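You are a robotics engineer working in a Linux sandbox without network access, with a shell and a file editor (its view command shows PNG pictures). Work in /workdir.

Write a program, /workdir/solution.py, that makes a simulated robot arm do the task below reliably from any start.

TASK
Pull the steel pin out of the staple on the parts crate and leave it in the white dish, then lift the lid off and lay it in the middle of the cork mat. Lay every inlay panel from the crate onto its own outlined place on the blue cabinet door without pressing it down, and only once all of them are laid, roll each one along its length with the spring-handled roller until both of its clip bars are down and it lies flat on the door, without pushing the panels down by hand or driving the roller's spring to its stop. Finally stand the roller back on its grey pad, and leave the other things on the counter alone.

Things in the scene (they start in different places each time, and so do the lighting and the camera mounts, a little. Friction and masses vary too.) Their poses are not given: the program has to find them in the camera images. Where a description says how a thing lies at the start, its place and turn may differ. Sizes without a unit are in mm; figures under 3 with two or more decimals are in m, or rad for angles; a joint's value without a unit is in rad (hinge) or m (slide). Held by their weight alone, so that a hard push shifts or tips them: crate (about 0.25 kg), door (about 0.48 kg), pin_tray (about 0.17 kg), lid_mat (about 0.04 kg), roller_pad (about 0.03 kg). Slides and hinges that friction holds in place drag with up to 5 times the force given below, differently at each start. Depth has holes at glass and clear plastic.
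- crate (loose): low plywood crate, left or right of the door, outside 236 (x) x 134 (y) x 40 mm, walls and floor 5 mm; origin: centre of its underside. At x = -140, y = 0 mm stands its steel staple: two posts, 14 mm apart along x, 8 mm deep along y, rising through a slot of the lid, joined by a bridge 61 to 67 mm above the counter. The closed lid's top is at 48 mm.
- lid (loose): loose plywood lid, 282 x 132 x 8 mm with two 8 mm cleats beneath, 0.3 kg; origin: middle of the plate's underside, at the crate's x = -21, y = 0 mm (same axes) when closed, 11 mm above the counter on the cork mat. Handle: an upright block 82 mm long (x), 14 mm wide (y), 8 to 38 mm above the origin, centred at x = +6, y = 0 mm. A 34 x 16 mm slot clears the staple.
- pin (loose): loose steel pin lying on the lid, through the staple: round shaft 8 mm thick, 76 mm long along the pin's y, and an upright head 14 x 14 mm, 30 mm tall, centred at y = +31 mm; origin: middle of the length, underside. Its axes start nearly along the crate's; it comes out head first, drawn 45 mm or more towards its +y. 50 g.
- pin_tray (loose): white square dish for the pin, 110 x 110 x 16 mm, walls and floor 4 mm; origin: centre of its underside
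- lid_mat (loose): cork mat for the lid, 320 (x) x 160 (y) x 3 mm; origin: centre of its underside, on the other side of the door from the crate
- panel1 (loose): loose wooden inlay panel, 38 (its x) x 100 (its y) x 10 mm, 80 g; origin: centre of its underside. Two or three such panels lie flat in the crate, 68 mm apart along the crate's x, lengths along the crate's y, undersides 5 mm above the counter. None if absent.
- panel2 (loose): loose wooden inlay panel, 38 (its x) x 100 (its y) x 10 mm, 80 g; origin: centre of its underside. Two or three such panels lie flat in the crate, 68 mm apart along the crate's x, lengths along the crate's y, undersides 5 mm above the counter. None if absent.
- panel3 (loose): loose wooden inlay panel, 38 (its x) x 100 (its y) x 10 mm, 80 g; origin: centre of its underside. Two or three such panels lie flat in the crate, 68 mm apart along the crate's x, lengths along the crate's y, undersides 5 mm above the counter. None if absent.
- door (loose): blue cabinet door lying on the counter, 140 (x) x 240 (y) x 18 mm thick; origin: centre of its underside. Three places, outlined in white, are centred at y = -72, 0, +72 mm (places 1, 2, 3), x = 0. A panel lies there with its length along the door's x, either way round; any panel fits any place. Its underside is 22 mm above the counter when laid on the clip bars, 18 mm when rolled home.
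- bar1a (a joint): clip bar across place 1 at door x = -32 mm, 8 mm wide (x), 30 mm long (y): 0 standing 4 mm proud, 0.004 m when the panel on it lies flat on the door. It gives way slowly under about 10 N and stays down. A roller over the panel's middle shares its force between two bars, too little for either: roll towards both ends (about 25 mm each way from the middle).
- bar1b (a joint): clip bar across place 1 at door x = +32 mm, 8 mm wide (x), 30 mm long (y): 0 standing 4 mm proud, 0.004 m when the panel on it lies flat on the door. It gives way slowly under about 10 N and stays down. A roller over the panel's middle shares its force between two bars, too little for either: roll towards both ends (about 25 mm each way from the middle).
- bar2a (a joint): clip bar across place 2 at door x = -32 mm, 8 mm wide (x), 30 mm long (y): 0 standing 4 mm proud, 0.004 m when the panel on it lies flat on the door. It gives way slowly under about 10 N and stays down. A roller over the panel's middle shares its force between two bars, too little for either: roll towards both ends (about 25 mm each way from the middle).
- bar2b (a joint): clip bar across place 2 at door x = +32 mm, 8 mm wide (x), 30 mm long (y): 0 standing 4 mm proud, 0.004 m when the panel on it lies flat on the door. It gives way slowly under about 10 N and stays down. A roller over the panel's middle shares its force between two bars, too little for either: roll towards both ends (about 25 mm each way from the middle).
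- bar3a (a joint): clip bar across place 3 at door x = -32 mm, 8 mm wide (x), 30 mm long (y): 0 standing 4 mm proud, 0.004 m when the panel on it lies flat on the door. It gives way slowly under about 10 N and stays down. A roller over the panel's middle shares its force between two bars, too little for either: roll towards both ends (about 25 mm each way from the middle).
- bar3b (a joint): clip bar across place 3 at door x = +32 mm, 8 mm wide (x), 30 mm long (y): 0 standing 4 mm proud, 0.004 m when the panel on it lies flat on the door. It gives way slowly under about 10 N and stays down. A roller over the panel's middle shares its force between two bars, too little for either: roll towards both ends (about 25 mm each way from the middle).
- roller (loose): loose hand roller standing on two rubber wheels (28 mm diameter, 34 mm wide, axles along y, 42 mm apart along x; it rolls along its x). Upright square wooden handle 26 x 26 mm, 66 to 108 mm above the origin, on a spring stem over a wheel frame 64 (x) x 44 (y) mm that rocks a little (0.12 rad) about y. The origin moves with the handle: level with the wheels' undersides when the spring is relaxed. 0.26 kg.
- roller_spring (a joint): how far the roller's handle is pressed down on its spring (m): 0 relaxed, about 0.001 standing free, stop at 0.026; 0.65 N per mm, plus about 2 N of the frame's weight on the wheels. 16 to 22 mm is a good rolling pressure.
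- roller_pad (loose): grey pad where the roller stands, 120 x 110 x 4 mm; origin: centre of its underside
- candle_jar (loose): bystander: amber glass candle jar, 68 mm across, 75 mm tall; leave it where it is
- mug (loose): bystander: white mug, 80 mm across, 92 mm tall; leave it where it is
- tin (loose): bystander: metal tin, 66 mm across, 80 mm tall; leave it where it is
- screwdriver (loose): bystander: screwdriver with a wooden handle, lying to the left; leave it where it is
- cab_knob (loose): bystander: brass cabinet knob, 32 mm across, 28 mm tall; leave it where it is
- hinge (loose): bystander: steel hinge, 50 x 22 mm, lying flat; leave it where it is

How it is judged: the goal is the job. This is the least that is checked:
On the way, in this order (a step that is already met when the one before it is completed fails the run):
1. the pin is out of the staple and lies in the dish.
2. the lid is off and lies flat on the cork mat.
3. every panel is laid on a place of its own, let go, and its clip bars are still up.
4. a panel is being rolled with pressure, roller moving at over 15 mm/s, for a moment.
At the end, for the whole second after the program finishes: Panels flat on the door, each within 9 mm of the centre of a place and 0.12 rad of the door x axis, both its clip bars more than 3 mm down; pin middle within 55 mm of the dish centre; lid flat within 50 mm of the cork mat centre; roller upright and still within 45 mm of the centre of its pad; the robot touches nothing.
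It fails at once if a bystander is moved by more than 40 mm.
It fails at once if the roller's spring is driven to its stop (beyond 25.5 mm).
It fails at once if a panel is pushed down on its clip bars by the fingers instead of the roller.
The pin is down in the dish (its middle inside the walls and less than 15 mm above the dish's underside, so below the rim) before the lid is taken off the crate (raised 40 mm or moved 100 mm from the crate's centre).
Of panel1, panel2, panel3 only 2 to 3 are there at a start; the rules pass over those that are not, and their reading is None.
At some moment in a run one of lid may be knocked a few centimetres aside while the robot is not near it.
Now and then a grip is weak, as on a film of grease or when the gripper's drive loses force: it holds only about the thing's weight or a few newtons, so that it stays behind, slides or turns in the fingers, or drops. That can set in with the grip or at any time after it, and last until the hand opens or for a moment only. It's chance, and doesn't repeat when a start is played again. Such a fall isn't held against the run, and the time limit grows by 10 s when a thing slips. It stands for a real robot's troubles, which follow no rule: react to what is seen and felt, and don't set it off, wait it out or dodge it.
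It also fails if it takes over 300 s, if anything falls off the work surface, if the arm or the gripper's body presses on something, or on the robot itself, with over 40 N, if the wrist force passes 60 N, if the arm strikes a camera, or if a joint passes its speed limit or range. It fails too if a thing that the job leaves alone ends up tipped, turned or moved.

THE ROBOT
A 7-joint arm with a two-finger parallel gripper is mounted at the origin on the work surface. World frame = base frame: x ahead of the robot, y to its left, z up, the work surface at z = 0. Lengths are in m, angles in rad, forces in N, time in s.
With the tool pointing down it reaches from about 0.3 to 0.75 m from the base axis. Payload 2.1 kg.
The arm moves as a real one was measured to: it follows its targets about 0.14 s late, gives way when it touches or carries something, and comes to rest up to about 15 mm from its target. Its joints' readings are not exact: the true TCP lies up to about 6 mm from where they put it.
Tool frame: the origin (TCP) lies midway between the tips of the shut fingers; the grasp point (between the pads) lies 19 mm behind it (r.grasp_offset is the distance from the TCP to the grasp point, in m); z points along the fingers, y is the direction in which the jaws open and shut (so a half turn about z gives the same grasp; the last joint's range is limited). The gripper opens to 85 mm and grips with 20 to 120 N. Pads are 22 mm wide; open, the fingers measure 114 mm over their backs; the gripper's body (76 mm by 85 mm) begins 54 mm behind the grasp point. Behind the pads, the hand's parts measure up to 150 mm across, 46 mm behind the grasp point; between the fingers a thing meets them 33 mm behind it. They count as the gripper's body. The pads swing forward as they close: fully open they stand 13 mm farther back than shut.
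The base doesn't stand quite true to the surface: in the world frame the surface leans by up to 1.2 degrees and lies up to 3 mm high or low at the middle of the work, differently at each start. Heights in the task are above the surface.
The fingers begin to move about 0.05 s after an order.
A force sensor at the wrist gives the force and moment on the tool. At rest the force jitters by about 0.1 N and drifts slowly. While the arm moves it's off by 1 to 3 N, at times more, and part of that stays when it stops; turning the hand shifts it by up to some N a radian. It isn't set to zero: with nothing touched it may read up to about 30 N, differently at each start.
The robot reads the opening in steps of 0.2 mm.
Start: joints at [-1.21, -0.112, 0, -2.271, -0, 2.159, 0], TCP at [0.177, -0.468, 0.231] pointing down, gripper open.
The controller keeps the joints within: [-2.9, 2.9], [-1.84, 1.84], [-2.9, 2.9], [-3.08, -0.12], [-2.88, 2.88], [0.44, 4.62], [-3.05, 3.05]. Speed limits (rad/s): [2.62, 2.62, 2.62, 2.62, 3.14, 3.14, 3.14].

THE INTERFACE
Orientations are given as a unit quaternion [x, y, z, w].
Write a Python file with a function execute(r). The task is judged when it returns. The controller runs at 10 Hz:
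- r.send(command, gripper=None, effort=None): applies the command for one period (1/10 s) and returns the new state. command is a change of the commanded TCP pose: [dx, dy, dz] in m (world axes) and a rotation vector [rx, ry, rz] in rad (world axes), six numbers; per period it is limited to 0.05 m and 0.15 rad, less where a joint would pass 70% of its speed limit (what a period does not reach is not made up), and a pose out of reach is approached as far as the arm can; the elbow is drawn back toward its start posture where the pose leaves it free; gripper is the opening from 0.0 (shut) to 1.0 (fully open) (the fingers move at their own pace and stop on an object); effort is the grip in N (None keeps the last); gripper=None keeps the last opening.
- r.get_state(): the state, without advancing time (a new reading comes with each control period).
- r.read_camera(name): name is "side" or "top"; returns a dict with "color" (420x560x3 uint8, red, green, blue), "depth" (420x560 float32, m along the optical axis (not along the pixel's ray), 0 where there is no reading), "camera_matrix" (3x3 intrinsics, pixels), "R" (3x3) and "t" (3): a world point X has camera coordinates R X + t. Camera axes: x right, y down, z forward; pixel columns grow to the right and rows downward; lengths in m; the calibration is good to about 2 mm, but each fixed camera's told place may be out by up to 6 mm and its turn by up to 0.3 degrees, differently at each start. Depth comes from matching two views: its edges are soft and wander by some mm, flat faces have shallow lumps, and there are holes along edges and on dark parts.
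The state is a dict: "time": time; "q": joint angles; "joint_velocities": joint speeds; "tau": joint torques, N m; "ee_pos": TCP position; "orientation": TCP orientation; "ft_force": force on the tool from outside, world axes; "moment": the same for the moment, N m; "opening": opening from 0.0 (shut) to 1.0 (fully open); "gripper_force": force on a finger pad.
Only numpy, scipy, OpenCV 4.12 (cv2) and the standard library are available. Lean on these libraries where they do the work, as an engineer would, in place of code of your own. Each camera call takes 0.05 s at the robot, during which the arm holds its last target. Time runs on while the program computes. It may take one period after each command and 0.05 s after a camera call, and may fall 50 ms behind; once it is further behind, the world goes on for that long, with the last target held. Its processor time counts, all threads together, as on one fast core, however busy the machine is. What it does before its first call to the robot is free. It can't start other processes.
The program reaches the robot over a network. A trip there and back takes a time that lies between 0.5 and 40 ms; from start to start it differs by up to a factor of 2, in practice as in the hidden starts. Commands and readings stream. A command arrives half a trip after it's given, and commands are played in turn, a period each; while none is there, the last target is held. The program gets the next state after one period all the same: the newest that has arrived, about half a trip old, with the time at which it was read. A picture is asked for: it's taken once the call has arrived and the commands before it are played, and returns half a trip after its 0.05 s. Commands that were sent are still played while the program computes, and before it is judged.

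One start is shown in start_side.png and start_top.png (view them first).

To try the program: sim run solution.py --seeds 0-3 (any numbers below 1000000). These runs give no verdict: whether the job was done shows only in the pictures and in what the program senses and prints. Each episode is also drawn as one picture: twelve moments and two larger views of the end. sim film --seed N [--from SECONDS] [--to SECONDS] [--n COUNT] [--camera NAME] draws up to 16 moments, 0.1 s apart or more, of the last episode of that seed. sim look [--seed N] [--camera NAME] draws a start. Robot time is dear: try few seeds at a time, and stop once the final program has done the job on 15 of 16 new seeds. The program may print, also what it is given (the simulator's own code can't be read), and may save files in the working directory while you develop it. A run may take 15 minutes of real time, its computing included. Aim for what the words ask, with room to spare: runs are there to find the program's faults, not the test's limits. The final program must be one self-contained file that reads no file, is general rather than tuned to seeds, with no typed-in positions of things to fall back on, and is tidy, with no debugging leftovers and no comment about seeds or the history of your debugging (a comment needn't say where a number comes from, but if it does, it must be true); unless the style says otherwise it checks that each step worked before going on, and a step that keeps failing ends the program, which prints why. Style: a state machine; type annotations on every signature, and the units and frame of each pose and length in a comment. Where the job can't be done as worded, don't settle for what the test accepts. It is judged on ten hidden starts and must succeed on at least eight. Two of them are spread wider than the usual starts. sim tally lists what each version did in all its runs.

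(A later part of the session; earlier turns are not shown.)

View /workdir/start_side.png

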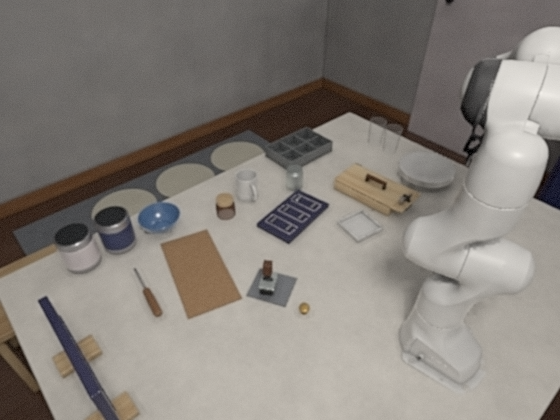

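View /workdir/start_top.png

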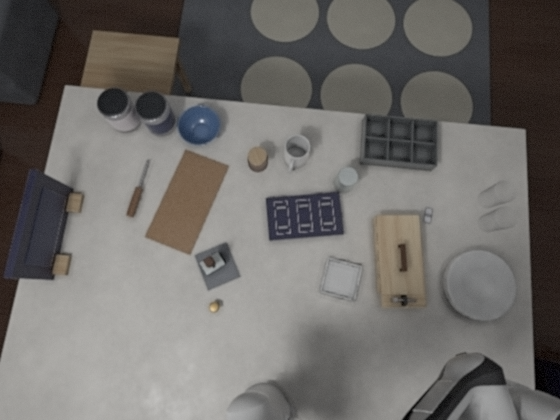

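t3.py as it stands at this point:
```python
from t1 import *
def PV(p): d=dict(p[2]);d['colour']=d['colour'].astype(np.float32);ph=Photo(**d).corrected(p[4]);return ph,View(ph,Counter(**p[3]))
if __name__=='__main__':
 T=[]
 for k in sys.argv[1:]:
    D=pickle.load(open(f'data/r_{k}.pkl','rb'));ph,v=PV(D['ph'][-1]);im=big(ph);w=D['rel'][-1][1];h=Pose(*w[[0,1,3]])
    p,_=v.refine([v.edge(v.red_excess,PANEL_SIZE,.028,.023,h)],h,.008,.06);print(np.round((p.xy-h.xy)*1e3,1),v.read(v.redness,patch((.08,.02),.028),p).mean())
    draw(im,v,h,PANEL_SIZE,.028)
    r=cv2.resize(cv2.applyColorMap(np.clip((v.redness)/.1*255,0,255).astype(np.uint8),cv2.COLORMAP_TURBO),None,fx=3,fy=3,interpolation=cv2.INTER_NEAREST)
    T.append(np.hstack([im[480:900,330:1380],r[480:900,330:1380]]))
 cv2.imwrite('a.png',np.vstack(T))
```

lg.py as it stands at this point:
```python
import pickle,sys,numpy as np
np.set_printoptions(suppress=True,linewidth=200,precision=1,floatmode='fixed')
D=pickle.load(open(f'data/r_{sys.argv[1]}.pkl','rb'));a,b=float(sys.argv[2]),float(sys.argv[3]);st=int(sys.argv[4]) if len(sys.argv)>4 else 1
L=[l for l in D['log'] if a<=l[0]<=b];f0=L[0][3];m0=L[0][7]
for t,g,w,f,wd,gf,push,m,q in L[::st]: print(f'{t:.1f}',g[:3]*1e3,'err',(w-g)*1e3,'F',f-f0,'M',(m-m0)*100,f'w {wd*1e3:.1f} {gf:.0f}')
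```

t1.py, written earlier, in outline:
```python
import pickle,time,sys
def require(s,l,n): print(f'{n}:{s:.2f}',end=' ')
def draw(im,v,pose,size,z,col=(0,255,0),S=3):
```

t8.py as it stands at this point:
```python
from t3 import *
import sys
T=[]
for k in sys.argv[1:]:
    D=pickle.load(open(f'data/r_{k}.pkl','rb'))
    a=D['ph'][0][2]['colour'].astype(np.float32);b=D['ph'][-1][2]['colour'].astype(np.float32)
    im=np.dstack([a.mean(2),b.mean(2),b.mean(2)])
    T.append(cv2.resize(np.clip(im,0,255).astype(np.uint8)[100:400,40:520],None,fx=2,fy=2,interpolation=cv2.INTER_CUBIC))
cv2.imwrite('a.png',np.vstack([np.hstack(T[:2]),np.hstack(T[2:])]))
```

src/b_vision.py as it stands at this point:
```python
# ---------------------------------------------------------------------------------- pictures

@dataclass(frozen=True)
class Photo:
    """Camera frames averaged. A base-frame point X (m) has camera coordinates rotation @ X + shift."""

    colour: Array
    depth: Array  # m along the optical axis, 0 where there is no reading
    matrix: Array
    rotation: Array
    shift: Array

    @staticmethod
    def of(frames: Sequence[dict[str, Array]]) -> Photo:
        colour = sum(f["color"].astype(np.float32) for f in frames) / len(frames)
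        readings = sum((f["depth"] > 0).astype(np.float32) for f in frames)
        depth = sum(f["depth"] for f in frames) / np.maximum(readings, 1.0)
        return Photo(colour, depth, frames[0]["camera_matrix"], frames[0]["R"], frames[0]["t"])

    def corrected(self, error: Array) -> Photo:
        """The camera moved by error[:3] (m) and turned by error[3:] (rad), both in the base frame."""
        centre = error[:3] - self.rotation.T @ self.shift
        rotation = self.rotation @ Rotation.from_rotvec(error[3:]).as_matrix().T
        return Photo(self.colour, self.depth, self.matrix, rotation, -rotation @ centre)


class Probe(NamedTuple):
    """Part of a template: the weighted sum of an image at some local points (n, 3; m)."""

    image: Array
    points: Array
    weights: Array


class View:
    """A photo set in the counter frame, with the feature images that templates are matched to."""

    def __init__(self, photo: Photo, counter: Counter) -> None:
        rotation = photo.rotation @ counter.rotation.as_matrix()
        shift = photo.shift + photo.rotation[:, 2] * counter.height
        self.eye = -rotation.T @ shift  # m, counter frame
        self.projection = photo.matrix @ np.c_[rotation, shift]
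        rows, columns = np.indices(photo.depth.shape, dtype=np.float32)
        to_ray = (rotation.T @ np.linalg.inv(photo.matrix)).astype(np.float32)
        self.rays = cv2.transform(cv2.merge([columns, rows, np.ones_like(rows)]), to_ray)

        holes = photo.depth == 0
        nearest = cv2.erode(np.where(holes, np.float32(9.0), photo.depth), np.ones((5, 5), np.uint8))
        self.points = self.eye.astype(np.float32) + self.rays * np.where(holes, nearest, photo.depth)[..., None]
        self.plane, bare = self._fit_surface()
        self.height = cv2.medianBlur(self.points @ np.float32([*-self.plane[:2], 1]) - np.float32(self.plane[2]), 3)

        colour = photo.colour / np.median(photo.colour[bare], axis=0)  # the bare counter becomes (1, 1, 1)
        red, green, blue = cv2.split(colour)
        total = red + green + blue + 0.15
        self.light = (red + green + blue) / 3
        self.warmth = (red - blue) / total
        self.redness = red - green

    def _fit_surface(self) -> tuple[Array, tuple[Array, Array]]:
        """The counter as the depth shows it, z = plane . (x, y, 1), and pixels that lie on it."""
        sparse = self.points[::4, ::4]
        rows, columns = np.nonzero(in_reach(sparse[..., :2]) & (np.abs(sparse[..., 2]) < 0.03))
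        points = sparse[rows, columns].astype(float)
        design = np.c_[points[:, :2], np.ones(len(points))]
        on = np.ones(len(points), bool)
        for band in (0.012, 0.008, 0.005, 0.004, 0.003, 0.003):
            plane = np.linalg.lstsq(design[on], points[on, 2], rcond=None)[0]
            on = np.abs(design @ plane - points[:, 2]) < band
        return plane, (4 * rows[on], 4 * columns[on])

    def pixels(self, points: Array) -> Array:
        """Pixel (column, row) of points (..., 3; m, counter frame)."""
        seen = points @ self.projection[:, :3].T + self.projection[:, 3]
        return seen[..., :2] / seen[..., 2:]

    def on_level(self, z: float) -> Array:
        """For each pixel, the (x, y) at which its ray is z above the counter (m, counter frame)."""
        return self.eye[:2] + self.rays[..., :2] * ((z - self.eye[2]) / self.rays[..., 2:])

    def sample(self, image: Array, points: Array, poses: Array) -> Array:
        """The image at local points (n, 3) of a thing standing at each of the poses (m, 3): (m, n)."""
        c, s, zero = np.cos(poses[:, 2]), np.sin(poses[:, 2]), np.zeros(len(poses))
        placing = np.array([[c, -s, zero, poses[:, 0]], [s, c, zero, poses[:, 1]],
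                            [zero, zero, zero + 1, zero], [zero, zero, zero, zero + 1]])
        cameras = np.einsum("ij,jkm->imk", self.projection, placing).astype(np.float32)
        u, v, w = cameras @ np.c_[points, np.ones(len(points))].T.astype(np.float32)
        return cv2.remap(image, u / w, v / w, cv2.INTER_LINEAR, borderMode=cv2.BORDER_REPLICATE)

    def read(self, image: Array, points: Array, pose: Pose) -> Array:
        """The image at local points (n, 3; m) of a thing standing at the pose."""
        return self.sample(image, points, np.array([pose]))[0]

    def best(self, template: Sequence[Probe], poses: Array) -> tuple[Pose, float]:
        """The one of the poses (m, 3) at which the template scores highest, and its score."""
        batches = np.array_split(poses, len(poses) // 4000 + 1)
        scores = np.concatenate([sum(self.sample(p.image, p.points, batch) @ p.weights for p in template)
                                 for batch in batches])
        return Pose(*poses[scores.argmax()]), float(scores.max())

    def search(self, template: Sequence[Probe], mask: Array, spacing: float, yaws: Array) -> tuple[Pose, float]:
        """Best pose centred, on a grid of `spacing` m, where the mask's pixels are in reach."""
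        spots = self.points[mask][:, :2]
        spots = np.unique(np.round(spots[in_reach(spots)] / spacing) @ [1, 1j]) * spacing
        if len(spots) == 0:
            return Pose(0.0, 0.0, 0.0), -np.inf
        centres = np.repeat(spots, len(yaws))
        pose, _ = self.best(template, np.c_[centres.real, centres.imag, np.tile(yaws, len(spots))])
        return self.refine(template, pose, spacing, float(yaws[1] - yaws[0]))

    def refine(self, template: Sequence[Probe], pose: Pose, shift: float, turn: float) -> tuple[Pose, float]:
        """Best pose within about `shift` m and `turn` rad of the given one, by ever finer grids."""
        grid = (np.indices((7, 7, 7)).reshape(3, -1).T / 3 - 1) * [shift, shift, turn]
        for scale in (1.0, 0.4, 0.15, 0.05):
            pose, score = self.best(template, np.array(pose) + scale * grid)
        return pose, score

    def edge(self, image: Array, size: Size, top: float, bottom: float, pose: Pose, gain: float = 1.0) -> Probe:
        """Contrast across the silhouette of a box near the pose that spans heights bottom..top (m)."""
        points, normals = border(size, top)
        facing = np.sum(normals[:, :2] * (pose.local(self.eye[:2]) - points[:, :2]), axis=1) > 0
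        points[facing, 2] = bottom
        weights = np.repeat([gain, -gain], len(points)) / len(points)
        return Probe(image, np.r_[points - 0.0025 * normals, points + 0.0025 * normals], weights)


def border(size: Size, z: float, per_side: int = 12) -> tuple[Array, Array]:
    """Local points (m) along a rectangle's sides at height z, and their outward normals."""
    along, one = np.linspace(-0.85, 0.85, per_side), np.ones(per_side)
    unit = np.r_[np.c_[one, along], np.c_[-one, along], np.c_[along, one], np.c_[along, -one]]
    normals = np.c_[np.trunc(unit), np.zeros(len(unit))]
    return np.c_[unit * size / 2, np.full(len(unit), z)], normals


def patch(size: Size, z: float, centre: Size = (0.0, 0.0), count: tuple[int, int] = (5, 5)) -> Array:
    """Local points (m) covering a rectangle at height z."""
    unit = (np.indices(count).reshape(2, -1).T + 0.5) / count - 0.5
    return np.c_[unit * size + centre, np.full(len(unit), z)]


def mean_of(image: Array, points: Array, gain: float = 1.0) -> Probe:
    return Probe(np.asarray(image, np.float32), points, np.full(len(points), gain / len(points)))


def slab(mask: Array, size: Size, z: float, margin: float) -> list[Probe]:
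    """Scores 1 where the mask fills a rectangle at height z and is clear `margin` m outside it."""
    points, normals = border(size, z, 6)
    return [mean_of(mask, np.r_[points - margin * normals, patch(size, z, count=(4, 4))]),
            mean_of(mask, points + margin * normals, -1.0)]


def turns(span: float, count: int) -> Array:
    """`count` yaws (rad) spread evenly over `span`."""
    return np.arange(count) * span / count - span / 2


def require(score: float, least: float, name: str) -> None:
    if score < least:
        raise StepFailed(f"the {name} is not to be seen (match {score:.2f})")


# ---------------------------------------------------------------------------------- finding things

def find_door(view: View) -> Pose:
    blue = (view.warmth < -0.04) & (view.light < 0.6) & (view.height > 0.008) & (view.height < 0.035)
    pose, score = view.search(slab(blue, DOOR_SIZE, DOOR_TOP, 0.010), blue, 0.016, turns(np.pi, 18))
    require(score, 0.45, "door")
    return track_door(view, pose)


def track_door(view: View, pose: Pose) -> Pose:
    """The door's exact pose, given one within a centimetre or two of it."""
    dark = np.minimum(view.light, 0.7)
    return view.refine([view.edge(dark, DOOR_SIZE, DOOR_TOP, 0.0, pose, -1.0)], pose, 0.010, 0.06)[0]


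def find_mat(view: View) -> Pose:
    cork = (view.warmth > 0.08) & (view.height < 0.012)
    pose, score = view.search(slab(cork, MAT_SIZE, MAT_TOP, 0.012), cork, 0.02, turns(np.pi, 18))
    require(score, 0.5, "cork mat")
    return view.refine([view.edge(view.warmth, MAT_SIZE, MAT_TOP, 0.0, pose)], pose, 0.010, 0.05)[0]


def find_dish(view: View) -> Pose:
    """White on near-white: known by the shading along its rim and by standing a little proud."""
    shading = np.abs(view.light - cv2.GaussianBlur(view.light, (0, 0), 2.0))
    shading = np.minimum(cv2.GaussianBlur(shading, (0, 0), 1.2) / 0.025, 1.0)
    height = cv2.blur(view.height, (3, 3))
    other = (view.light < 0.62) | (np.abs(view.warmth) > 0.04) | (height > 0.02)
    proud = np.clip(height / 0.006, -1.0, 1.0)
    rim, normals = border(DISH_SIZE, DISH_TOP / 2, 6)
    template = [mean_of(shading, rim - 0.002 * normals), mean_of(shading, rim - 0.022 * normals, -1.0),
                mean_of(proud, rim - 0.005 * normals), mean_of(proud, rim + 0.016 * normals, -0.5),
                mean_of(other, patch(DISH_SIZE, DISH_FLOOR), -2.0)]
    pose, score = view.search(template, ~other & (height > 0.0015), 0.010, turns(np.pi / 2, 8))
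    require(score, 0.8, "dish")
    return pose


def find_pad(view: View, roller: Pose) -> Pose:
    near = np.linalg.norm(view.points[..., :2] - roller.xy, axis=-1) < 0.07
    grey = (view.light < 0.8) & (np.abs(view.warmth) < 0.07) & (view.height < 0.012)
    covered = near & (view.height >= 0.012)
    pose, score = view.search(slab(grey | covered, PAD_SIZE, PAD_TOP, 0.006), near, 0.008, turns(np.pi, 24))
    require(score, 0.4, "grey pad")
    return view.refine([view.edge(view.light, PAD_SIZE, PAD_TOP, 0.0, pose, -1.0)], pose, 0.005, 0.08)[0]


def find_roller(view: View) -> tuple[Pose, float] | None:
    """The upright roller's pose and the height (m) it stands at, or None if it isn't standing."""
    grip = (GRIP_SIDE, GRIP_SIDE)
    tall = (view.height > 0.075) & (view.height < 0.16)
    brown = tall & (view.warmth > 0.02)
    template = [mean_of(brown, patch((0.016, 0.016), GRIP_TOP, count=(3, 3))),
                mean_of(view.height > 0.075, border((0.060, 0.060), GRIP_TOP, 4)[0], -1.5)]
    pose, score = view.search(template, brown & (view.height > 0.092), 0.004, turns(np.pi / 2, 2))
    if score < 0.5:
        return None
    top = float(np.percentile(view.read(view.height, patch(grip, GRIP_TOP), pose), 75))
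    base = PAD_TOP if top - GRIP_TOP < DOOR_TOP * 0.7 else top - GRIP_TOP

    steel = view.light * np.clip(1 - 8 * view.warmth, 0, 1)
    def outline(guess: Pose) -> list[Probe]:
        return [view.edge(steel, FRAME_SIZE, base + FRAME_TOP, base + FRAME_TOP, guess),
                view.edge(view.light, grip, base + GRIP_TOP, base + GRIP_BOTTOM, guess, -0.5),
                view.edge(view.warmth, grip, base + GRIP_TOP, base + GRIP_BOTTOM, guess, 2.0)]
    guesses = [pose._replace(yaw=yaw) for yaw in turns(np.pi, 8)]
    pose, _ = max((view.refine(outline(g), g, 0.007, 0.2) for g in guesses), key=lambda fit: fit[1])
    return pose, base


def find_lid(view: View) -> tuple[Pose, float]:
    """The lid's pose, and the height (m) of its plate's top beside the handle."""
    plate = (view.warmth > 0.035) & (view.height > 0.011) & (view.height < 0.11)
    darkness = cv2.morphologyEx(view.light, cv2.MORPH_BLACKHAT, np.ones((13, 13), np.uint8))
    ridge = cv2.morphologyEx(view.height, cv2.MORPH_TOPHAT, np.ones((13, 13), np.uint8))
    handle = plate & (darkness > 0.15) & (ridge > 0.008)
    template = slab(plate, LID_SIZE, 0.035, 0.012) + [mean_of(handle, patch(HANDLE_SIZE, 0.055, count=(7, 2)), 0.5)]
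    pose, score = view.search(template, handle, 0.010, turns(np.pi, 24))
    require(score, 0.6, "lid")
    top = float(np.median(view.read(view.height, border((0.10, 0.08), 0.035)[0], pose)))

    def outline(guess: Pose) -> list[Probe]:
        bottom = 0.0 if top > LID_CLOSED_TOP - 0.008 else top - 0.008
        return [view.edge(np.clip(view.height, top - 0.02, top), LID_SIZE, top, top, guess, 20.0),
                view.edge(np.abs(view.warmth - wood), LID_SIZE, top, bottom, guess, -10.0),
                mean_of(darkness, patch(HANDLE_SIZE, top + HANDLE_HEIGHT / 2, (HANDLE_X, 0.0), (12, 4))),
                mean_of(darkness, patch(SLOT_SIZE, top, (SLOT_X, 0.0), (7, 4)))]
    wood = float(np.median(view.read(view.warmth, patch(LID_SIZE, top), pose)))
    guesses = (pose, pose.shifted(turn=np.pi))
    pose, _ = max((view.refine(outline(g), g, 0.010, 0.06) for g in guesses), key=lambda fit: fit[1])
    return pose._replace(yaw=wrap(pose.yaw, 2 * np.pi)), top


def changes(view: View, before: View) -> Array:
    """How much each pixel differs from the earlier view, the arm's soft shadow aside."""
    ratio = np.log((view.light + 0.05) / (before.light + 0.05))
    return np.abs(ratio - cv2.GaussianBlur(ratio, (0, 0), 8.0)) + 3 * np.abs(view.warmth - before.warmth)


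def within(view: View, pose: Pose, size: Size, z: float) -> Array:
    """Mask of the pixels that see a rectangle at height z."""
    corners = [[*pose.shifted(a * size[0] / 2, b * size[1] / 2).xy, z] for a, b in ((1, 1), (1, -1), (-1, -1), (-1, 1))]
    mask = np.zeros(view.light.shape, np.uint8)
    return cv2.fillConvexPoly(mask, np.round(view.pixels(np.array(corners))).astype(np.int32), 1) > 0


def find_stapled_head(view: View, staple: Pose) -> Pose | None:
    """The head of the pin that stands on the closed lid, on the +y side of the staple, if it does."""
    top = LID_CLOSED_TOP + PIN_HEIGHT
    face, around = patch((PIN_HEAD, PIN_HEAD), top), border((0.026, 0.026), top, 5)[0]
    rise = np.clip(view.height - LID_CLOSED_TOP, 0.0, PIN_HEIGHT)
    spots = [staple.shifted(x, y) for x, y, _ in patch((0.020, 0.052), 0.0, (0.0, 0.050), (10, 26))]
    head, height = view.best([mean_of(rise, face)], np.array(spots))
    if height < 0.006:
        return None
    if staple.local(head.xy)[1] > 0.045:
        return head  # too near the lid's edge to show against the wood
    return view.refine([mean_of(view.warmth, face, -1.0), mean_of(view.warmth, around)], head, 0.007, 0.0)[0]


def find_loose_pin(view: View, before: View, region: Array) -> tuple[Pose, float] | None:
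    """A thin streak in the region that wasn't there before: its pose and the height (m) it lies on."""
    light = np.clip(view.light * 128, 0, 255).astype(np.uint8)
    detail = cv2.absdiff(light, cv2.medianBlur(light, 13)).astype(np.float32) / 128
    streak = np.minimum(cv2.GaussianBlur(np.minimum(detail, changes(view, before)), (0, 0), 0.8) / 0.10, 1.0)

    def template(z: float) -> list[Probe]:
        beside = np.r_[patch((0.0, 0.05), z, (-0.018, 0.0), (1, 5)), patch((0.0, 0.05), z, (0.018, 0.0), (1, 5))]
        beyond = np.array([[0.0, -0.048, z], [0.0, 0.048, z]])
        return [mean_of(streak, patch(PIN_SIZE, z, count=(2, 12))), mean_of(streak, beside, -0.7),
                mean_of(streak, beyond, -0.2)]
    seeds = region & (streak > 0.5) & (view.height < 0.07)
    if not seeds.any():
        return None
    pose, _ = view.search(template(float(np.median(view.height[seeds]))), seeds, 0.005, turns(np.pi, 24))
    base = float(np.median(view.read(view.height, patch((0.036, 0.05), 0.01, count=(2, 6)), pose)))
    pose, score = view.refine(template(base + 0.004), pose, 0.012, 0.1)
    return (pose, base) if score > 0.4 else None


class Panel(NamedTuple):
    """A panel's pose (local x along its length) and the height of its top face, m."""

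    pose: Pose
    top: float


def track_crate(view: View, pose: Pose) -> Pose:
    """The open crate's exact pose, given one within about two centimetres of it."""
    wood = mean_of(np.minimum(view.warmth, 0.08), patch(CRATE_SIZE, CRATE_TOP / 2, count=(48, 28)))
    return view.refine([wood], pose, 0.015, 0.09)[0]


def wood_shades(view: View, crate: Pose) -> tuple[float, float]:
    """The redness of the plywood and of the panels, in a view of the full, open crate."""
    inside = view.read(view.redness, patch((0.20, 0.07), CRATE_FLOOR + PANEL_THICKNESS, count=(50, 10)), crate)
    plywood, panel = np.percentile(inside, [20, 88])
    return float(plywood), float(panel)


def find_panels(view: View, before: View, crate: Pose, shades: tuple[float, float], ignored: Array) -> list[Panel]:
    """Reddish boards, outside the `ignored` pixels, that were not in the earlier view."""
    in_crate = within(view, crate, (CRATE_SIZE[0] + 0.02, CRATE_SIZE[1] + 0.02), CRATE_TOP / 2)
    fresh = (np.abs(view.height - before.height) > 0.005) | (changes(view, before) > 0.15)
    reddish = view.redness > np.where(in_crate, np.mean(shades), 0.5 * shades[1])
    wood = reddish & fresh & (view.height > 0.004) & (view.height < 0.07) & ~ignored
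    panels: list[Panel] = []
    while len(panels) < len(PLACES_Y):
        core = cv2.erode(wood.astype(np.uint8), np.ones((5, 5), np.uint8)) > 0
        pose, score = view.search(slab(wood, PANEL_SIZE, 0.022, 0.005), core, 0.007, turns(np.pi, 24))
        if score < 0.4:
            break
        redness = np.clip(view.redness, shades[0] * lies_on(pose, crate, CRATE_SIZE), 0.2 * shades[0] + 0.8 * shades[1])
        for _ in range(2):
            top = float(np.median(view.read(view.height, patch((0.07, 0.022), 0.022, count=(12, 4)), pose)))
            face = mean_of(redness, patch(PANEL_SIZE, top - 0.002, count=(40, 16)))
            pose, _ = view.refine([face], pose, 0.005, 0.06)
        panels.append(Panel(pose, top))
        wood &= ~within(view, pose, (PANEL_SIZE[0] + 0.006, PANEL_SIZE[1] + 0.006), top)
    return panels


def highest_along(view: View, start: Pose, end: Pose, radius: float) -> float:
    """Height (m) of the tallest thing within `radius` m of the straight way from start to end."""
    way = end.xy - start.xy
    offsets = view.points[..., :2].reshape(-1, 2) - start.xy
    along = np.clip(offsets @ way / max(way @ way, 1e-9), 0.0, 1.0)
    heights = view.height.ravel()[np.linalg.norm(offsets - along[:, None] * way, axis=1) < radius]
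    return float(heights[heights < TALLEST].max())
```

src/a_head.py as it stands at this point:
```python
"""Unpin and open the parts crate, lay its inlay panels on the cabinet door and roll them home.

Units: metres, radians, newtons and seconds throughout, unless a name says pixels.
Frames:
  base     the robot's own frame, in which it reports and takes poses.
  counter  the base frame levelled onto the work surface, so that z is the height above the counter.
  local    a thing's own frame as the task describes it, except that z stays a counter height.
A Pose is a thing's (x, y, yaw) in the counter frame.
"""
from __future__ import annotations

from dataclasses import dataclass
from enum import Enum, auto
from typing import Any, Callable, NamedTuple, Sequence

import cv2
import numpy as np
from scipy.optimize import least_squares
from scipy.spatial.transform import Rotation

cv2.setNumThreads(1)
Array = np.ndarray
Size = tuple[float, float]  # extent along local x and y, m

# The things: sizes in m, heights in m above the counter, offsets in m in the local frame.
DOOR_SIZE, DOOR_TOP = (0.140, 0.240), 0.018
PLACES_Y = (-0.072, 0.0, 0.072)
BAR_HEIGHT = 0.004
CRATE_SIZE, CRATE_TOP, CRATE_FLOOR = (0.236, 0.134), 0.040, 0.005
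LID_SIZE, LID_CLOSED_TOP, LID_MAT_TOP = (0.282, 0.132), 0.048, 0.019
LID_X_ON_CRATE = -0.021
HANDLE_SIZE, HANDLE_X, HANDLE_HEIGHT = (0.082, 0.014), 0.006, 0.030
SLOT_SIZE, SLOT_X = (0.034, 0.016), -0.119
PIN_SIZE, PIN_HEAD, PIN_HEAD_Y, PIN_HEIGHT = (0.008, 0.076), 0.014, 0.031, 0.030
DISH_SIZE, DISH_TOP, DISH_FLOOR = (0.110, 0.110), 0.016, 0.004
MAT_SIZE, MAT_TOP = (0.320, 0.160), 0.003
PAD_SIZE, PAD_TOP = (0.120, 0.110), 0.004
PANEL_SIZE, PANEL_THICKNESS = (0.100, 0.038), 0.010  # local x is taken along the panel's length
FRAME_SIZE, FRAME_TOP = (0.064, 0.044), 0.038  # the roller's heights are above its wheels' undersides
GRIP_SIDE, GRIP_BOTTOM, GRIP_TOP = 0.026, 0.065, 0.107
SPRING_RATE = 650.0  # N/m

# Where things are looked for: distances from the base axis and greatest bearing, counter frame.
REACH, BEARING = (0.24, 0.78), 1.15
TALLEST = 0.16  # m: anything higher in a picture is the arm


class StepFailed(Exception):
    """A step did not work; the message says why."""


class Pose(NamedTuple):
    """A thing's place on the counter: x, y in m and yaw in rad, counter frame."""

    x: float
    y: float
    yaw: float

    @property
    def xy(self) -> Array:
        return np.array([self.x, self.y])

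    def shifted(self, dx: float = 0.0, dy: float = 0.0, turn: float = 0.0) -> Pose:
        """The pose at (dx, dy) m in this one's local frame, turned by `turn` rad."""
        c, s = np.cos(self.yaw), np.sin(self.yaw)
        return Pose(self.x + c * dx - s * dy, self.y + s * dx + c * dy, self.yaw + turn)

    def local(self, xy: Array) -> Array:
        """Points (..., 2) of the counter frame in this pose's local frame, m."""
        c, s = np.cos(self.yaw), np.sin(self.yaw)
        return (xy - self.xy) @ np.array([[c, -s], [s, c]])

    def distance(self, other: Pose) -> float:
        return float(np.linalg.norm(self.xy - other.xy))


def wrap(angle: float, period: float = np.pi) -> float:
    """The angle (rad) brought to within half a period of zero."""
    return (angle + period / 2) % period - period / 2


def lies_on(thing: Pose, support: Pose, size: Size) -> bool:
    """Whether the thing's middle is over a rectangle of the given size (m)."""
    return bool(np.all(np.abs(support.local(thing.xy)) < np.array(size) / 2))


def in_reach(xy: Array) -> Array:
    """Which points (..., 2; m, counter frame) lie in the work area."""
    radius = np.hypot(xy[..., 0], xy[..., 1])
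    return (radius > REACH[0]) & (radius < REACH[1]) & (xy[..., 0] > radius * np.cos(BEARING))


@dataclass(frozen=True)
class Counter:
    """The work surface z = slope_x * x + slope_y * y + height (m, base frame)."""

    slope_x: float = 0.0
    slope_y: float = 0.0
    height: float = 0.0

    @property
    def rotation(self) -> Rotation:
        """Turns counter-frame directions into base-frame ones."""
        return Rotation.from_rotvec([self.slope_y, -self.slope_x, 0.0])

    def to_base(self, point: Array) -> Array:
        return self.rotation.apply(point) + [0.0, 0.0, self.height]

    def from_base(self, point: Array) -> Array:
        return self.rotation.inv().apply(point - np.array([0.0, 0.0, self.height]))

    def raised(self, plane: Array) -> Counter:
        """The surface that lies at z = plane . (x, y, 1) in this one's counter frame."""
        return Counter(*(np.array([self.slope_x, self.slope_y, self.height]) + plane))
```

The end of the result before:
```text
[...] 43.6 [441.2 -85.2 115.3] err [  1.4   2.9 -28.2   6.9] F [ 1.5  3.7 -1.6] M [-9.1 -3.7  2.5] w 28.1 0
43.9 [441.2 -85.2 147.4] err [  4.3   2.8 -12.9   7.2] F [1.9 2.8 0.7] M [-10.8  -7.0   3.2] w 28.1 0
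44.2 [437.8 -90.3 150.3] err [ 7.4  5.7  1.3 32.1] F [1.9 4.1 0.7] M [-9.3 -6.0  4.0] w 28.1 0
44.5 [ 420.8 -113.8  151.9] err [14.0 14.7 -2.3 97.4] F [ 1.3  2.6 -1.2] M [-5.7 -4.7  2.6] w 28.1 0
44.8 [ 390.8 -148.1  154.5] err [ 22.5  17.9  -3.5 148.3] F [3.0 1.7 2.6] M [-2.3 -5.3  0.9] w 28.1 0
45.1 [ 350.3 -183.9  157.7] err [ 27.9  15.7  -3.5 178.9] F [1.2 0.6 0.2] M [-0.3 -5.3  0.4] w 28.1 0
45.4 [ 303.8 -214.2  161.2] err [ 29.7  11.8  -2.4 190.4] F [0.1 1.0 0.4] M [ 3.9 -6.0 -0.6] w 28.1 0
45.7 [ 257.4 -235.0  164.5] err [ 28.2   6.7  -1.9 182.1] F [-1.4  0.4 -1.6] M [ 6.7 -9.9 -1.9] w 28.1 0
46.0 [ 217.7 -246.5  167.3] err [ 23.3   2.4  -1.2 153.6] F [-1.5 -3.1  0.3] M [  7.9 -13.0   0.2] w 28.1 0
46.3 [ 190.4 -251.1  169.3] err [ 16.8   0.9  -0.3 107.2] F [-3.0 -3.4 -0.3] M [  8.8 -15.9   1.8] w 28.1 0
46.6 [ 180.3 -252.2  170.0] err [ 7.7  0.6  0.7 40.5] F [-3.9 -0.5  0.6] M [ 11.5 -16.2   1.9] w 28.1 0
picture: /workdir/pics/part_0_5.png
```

```bash
cd /workdir && cat > t10.py <<'E'
from t3 import *
import sys,t1
t1.require=lambda *a:None
T=[]
for k in sys.argv[1:]:
    D=pickle.load(open(f'data/r_{k}.pkl','rb'));last=D['ph'][-1]
    P=[(p[0],)+PV((p[0],p[1],p[2],last[3],last[4])) for p in D['ph'][:5]]
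    lid,_=find_lid(P[0][2]);c0=lid.shifted(.021);row=[]
    for i,(t,ph,v) in enumerate(P):
        u,w=v.pixels(np.r_[c0.shifted(-.06).xy,.04]).astype(int)
        im=cv2.resize(np.clip(ph.colour[w-45:w+40,u-35:u+35,::-1],0,255).astype(np.uint8),None,fx=4,fy=4,interpolation=cv2.INTER_CUBIC)
        cv2.putText(im,f'{t:.0f}',(5,25),0,.8,(0,0,255),2);im[60]=(0,255,0);row.append(im)
    T.append(np.hstack(row))
cv2.imwrite('a.png',np.vstack(T))
E
python3 t10.py 0.06712 -0.03568
```

View /workdir/a.png

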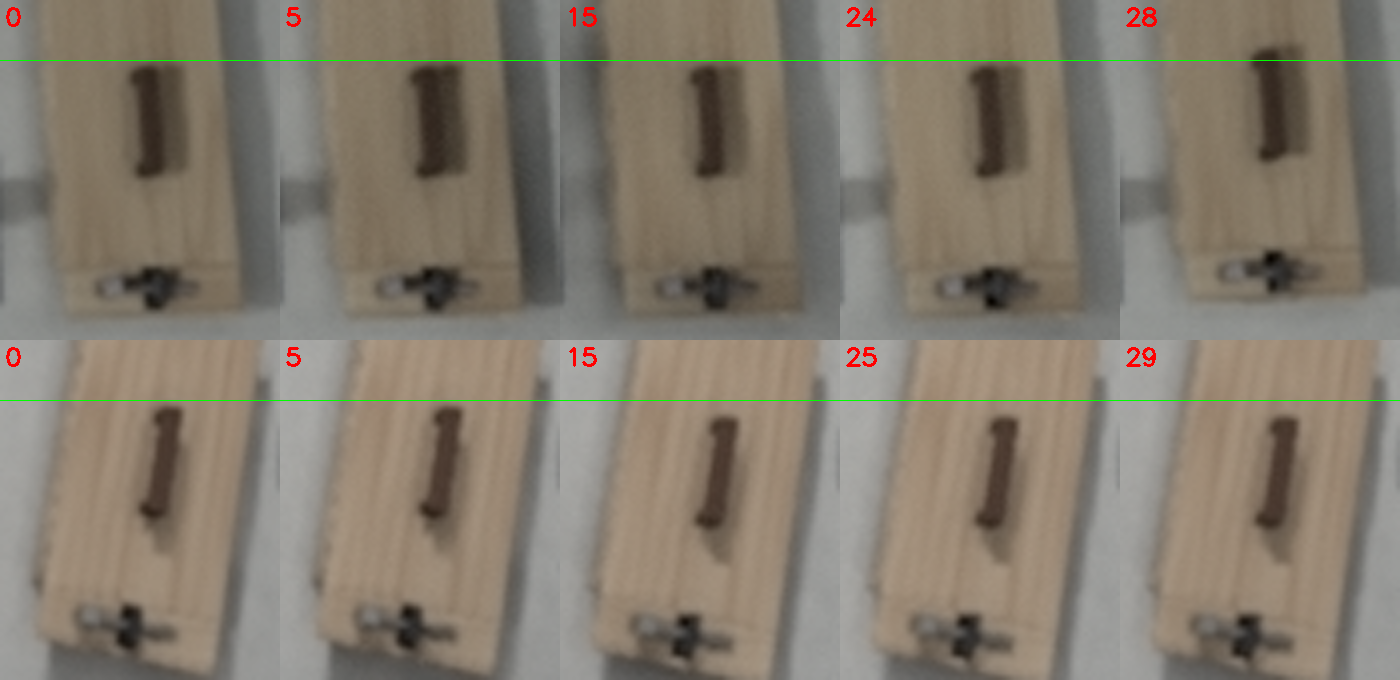

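```bash
cd /workdir && python3 lg.py -0.03568 7.5 11 2 | cut -c1-110; cat > t11.py <<'E'
from t3 import *
import t1,glob
t1.require=lambda *a:None
P=np.concatenate([patch((.008,.03),.021,(x,y),(4,10)) for x in(-.032,.032) for y in PLACES_Y]+[border((.105,.043),.018)[0]+[0,y,0] for y in PLACES_Y])
def edge(v,im,m,offs):
    pts,n=border(DOOR_SIZE,.018,16);f=np.sum(n[:,:2]*(m.local(v.eye[:2])-pts[:,:2]),1)>0;pts[f,2]=0
    return [mean_of(im,np.concatenate([pts-o*n for o in offs]),-1),mean_of(im,np.concatenate([pts+o*n for o in offs]))]
R=[]
for f in sorted(glob.glob('data/r_*.pkl')):
    D=pickle.load(open(f,'rb'));last=D['ph'][-1]
    try: V=[PV((p[0],p[1],p[2],last[3],last[4]))[1] for p in D['ph'] if p[1]>=3]
    except Exception as e: print(f,e);continue
    R.append(V[:12])
W=lambda v:v.warmth*(3*v.light+.15)
for name,f in dict(old=lambda v:np.minimum(v.light,.7),w=W,w0=lambda v:np.minimum(W(v),0),wm=lambda v:np.minimum(W(v),-.02)).items():
  for offs in([.0025],[.001,.003,.005,.007,.009]):
    E=[];J=[]
    for V in R:
        v=V[0];m=find_door(v);b=v.refine([mean_of(v.light,P)],m,.005,.02)[0];e=[]
        for v in V:
            m=v.refine(edge(v,f(v),m,offs),m,.010,.06)[0];e.append([*b.local(m.xy),m.yaw-b.yaw])
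        E+=e;J.append(np.ptp(e,axis=0))
    print(name,len(offs),np.round(np.mean(E,0)*1e3,1),np.round(np.std(E,0)*1e3,1),np.round(np.abs(E).max(0)*1e3,1),'jit',np.round(np.mean(J,0)*1e3,1),np.round(np.max(J,0)*1e3,1))
E
python3 t11.py
```

```text
7.6 [ 614.4 -333.9  115.0] err [-0.7  1.1 19.0  3.2] F [0.0 0.0 0.0] M [0.0 0.0 0.0] w 0.0 0
7.8 [ 614.4 -333.9   87.8] err [-0.8  0.2 20.1  2.6] F [-0.1  0.3 -1.6] M [ 1.9  1.2 -0.5] w 0.0 0
8.0 [ 614.4 -333.9   68.9] err [-1.0  1.1  9.9  4.0] F [-0.3 -0.3 -1.1] M [ 1.5  0.8 -1.5] w 0.0 0
8.2 [ 614.4 -333.9   66.0] err [-1.4  0.9 -4.5  4.4] F [-0.7  0.3 -2.2] M [ 2.2 -0.5 -0.1] w 0.0 0
8.4 [ 614.4 -333.9   64.5] err [-1.6  0.3 -4.9  4.7] F [-0.1 -0.2 -1.6] M [ 1.9 -3.1 -0.3] w 0.0 0
8.6 [ 614.4 -333.9   61.5] err [-0.5 -0.8  1.8  4.3] F [-0.3  0.5 -1.0] M [ 2.1  1.1 -1.0] w 0.0 0
8.8 [ 614.4 -333.9   58.5] err [-0.6 -1.8  5.3  3.4] F [-0.5 -0.1 -0.9] M [ 2.4  0.1 -1.8] w 0.0 0
9.0 [ 614.4 -333.9   55.5] err [-2.0 -0.6  4.0 -1.6] F [-0.2  0.5 -0.9] M [ 2.3  1.1 -1.2] w 0.0 0
9.2 [ 614.4 -333.9   52.5] err [-2.8  0.2  1.4 -3.3] F [ 0.2  0.1 -1.6] M [ 2.9  0.2 -1.3] w 0.0 0
9.4 [ 614.4 -333.9   49.5] err [-1.6  0.7  1.8 -4.2] F [-0.6  0.1 -1.2] M [ 1.0 -1.2 -1.0] w 0.0 0
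9.6 [ 614.4 -333.9   46.5] err [-0.8  0.7  3.2 -5.4] F [-0.4  0.5 -0.7] M [ 4.1 -0.5 -1.8] w -0.0 0
9.8 [ 614.4 -333.9   52.4] err [-0.7  0.6 -2.8 -6.5] F [-1.8  1.0  1.7] M [28.4 34.7  0.5] w -0.0 1
10.0 [ 614.4 -333.9   71.3] err [  0.5  -0.8 -17.9  -2.5] F [-0.2 -0.4 -1.4] M [ 4.3  0.3 -1.6] w 0.0 0
10.2 [ 614.4 -333.9   99.8] err [  1.2  -2.1 -27.4  -3.0] F [-0.6 -0.7 -1.7] M [ 2.6  0.2 -0.7] w 0.0 0
10.4 [ 614.4 -333.9  128.3] err [  0.3  -2.1 -24.0  -3.5] F [-1.8  0.0 -2.3] M [ 3.0  2.2 -1.9] w 0.0 0
10.6 [ 614.4 -333.9  147.2] err [  1.6  -2.9 -12.2  -3.9] F [-0.7  0.1  1.1] M [ 1.8  0.6 -1.2] w 0.0 0
10.8 [ 614.4 -332.5  150.0] err [ 2.5 -4.9  0.5  3.7] F [-1.2 -0.1 -0.6] M [ 1.3  4.0 -0.3] w 0.0 0
11.0 [ 614.7 -322.0  150.0] err [  2.5 -11.6   0.3  48.1] F [-0.1  0.1 -2.0] M [ 0.1  2.5 -2.0] w 0.0 0
old 1 [-0.6 -1.   2.6] [1.8 1.5 5.5] [ 3.1  3.8 16. ] jit [1.1 0.5 7.8] [ 2.3  1.8 21. ]
old 5 [ 0.2 -0.9  0.4] [1.7 1.5 5.6] [ 2.9  3.5 12.3] jit [0.8 0.5 4.7] [ 2.4  1.1 10. ]
w 1 [ 1.6  0.4 -1.8] [1.5 1.2 9.6] [ 6.1  4.5 28.3] jit [ 2.4  1.9 21.7] [ 5.9  4.7 31. ]
w 5 [ 1.6 -0.  -1.3] [1.1 0.7 7.5] [ 4.8  2.1 21.7] jit [ 1.8  0.9 13.4] [ 3.2  2.1 23. ]
w0 1 [ 1.6  0.4 -1.9] [1.5 1.2 9.5] [ 6.1  4.5 28.3] jit [ 2.4  1.9 21.5] [ 5.9  4.7 31. ]
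w0 5 [ 1.5 -0.  -1.5] [1.  0.7 6.8] [ 3.8  2.1 16.3] jit [ 1.5  0.9 10.6] [ 2.8  2.1 21. ]
wm 1 [ 1.2  0.4 -1. ] [1.3 1.1 7.1] [ 6.1  4.5 19.7] jit [ 1.8  1.4 13.5] [ 5.2  4.3 32. ]
wm 5 [ 1.3  0.1 -1.1] [0.8 0.8 6. ] [ 3.2  2.1 16.3] jit [ 1.4  0.8 10.9] [ 2.3  1.9 18. ]
```

```bash
cd /workdir && python3 - <<'E'
import re
s=open('src/b_vision.py').read()
a=s.index('    require(score, 0.45, "door")');b=s.index('def find_mat')
s=s[:a]+'''    require(score, 0.45, "door")
    pose, _ = view.refine([view.edge(np.minimum(view.light, 0.7), DOOR_SIZE, DOOR_TOP, 0.0, pose, -1.0)],
                          pose, 0.010, 0.06)
    bars = [patch(BAR_SIZE, DOOR_TOP + BAR_HEIGHT, (x, y), (4, 10)) for x in BARS_X for y in PLACES_Y]
    outlines = [border(OUTLINE_SIZE, DOOR_TOP)[0] + [0.0, y, 0.0] for y in PLACES_Y]
    return view.refine([mean_of(view.light, np.concatenate(bars + outlines))], pose, 0.005, 0.02)[0]


def track_door(view: View, guess: Pose, before: View, pose_before: Pose) -> Pose:
    """The door's pose near the guess, by matching its rim to how it looked in the earlier view."""
    rim, normals = border(DOOR_SIZE, DOOR_TOP / 2, 24)
    band = np.concatenate([rim + offset * normals for offset in np.arange(-0.010, 0.0101, 0.001)])
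    now, then = (v.light - cv2.GaussianBlur(v.light, (0, 0), 1.5) for v in (view, before))
    return view.refine([Probe(now, band, before.read(then, band, pose_before))], guess, 0.010, 0.06)[0]


'''+s[b:]
open('src/b_vision.py','w').write(s)
s=open('src/a_head.py').read()
s=s.replace('''PLACES_Y = (-0.072, 0.0, 0.072)
BAR_HEIGHT = 0.004
''','''PLACES_Y, OUTLINE_SIZE = (-0.072, 0.0, 0.072), (0.105, 0.043)
BAR_SIZE, BARS_X, BAR_HEIGHT = (0.008, 0.030), (-0.032, 0.032), 0.004
''')
open('src/a_head.py','w').write(s)
E
cat > t12.py <<'E'
from t3 import *
import t1,glob
t1.require=lambda *a:None
T=[]
for f in sorted(glob.glob('data/r_*.pkl')):
    D=pickle.load(open(f,'rb'));last=D['ph'][-1]
    Q=[PV((p[0],p[1],p[2],last[3],last[4])) for p in D['ph'] if p[1]>=3];V=[q[1] for q in Q]
    b=find_door(V[0]);m=b.shifted(.006,-.008,.04);e=[]
    for v in V[1:]:
        t=time.process_time();m=track_door(v,m,V[0],b);t=time.process_time()-t;e.append([*b.local(m.xy),m.yaw-b.yaw])
    print(f,np.round(np.abs(e).max(0)*1e3,1),np.round(np.array(e[-1])*1e3,1),round(t,3))
    im=big(Q[0][0],6);v=V[0]
    for y in PLACES_Y: draw(im,v,b.shifted(0,y),(.105,.043),.018,(0,0,255),6)
    draw(im,v,b,DOOR_SIZE,.018,S=6)
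    u,w=(v.pixels(np.r_[b.xy,.018])*6).astype(int);T.append(im[w-200:w+200,u-290:u+290])
cv2.imwrite('a.png',np.vstack([np.hstack(T[i:i+3]) for i in(0,3,6)]))
E
python3 t12.py
```

View /workdir/a.png

```text
data/r_-0.00658.pkl [1.1 0.1 3. ] [ 0.7 -0.   1. ] 0.065
data/r_-0.01877.pkl [0.6 0.2 1. ] [ 0.6  0.1 -1. ] 0.064
data/r_-0.02935.pkl [1.6 0.3 6. ] [ 1.6  0.3 -2. ] 0.08
data/r_-0.03568.pkl [0.1 0.  3. ] [-0. -0. -1.] 0.093
data/r_0.01606.pkl [0.3 0.1 2. ] [ 0.1 -0.  -1. ] 0.064
data/r_0.01706.pkl [0.9 0.2 4. ] [ 0.6  0.2 -4. ] 0.066
data/r_0.03651.pkl [0.6 0.2 1. ] [ 0.4  0.2 -1. ] 0.097
data/r_0.04059.pkl [0.4 0.1 2. ] [ 0.2 -0.1 -1. ] 0.062
data/r_0.06549.pkl [0.3 0.4 2. ] [0.1 0.4 0. ] 0.095
data/r_0.06712.pkl [0.3 0.2 2. ] [ 0.1  0.2 -0. ] 0.08
```

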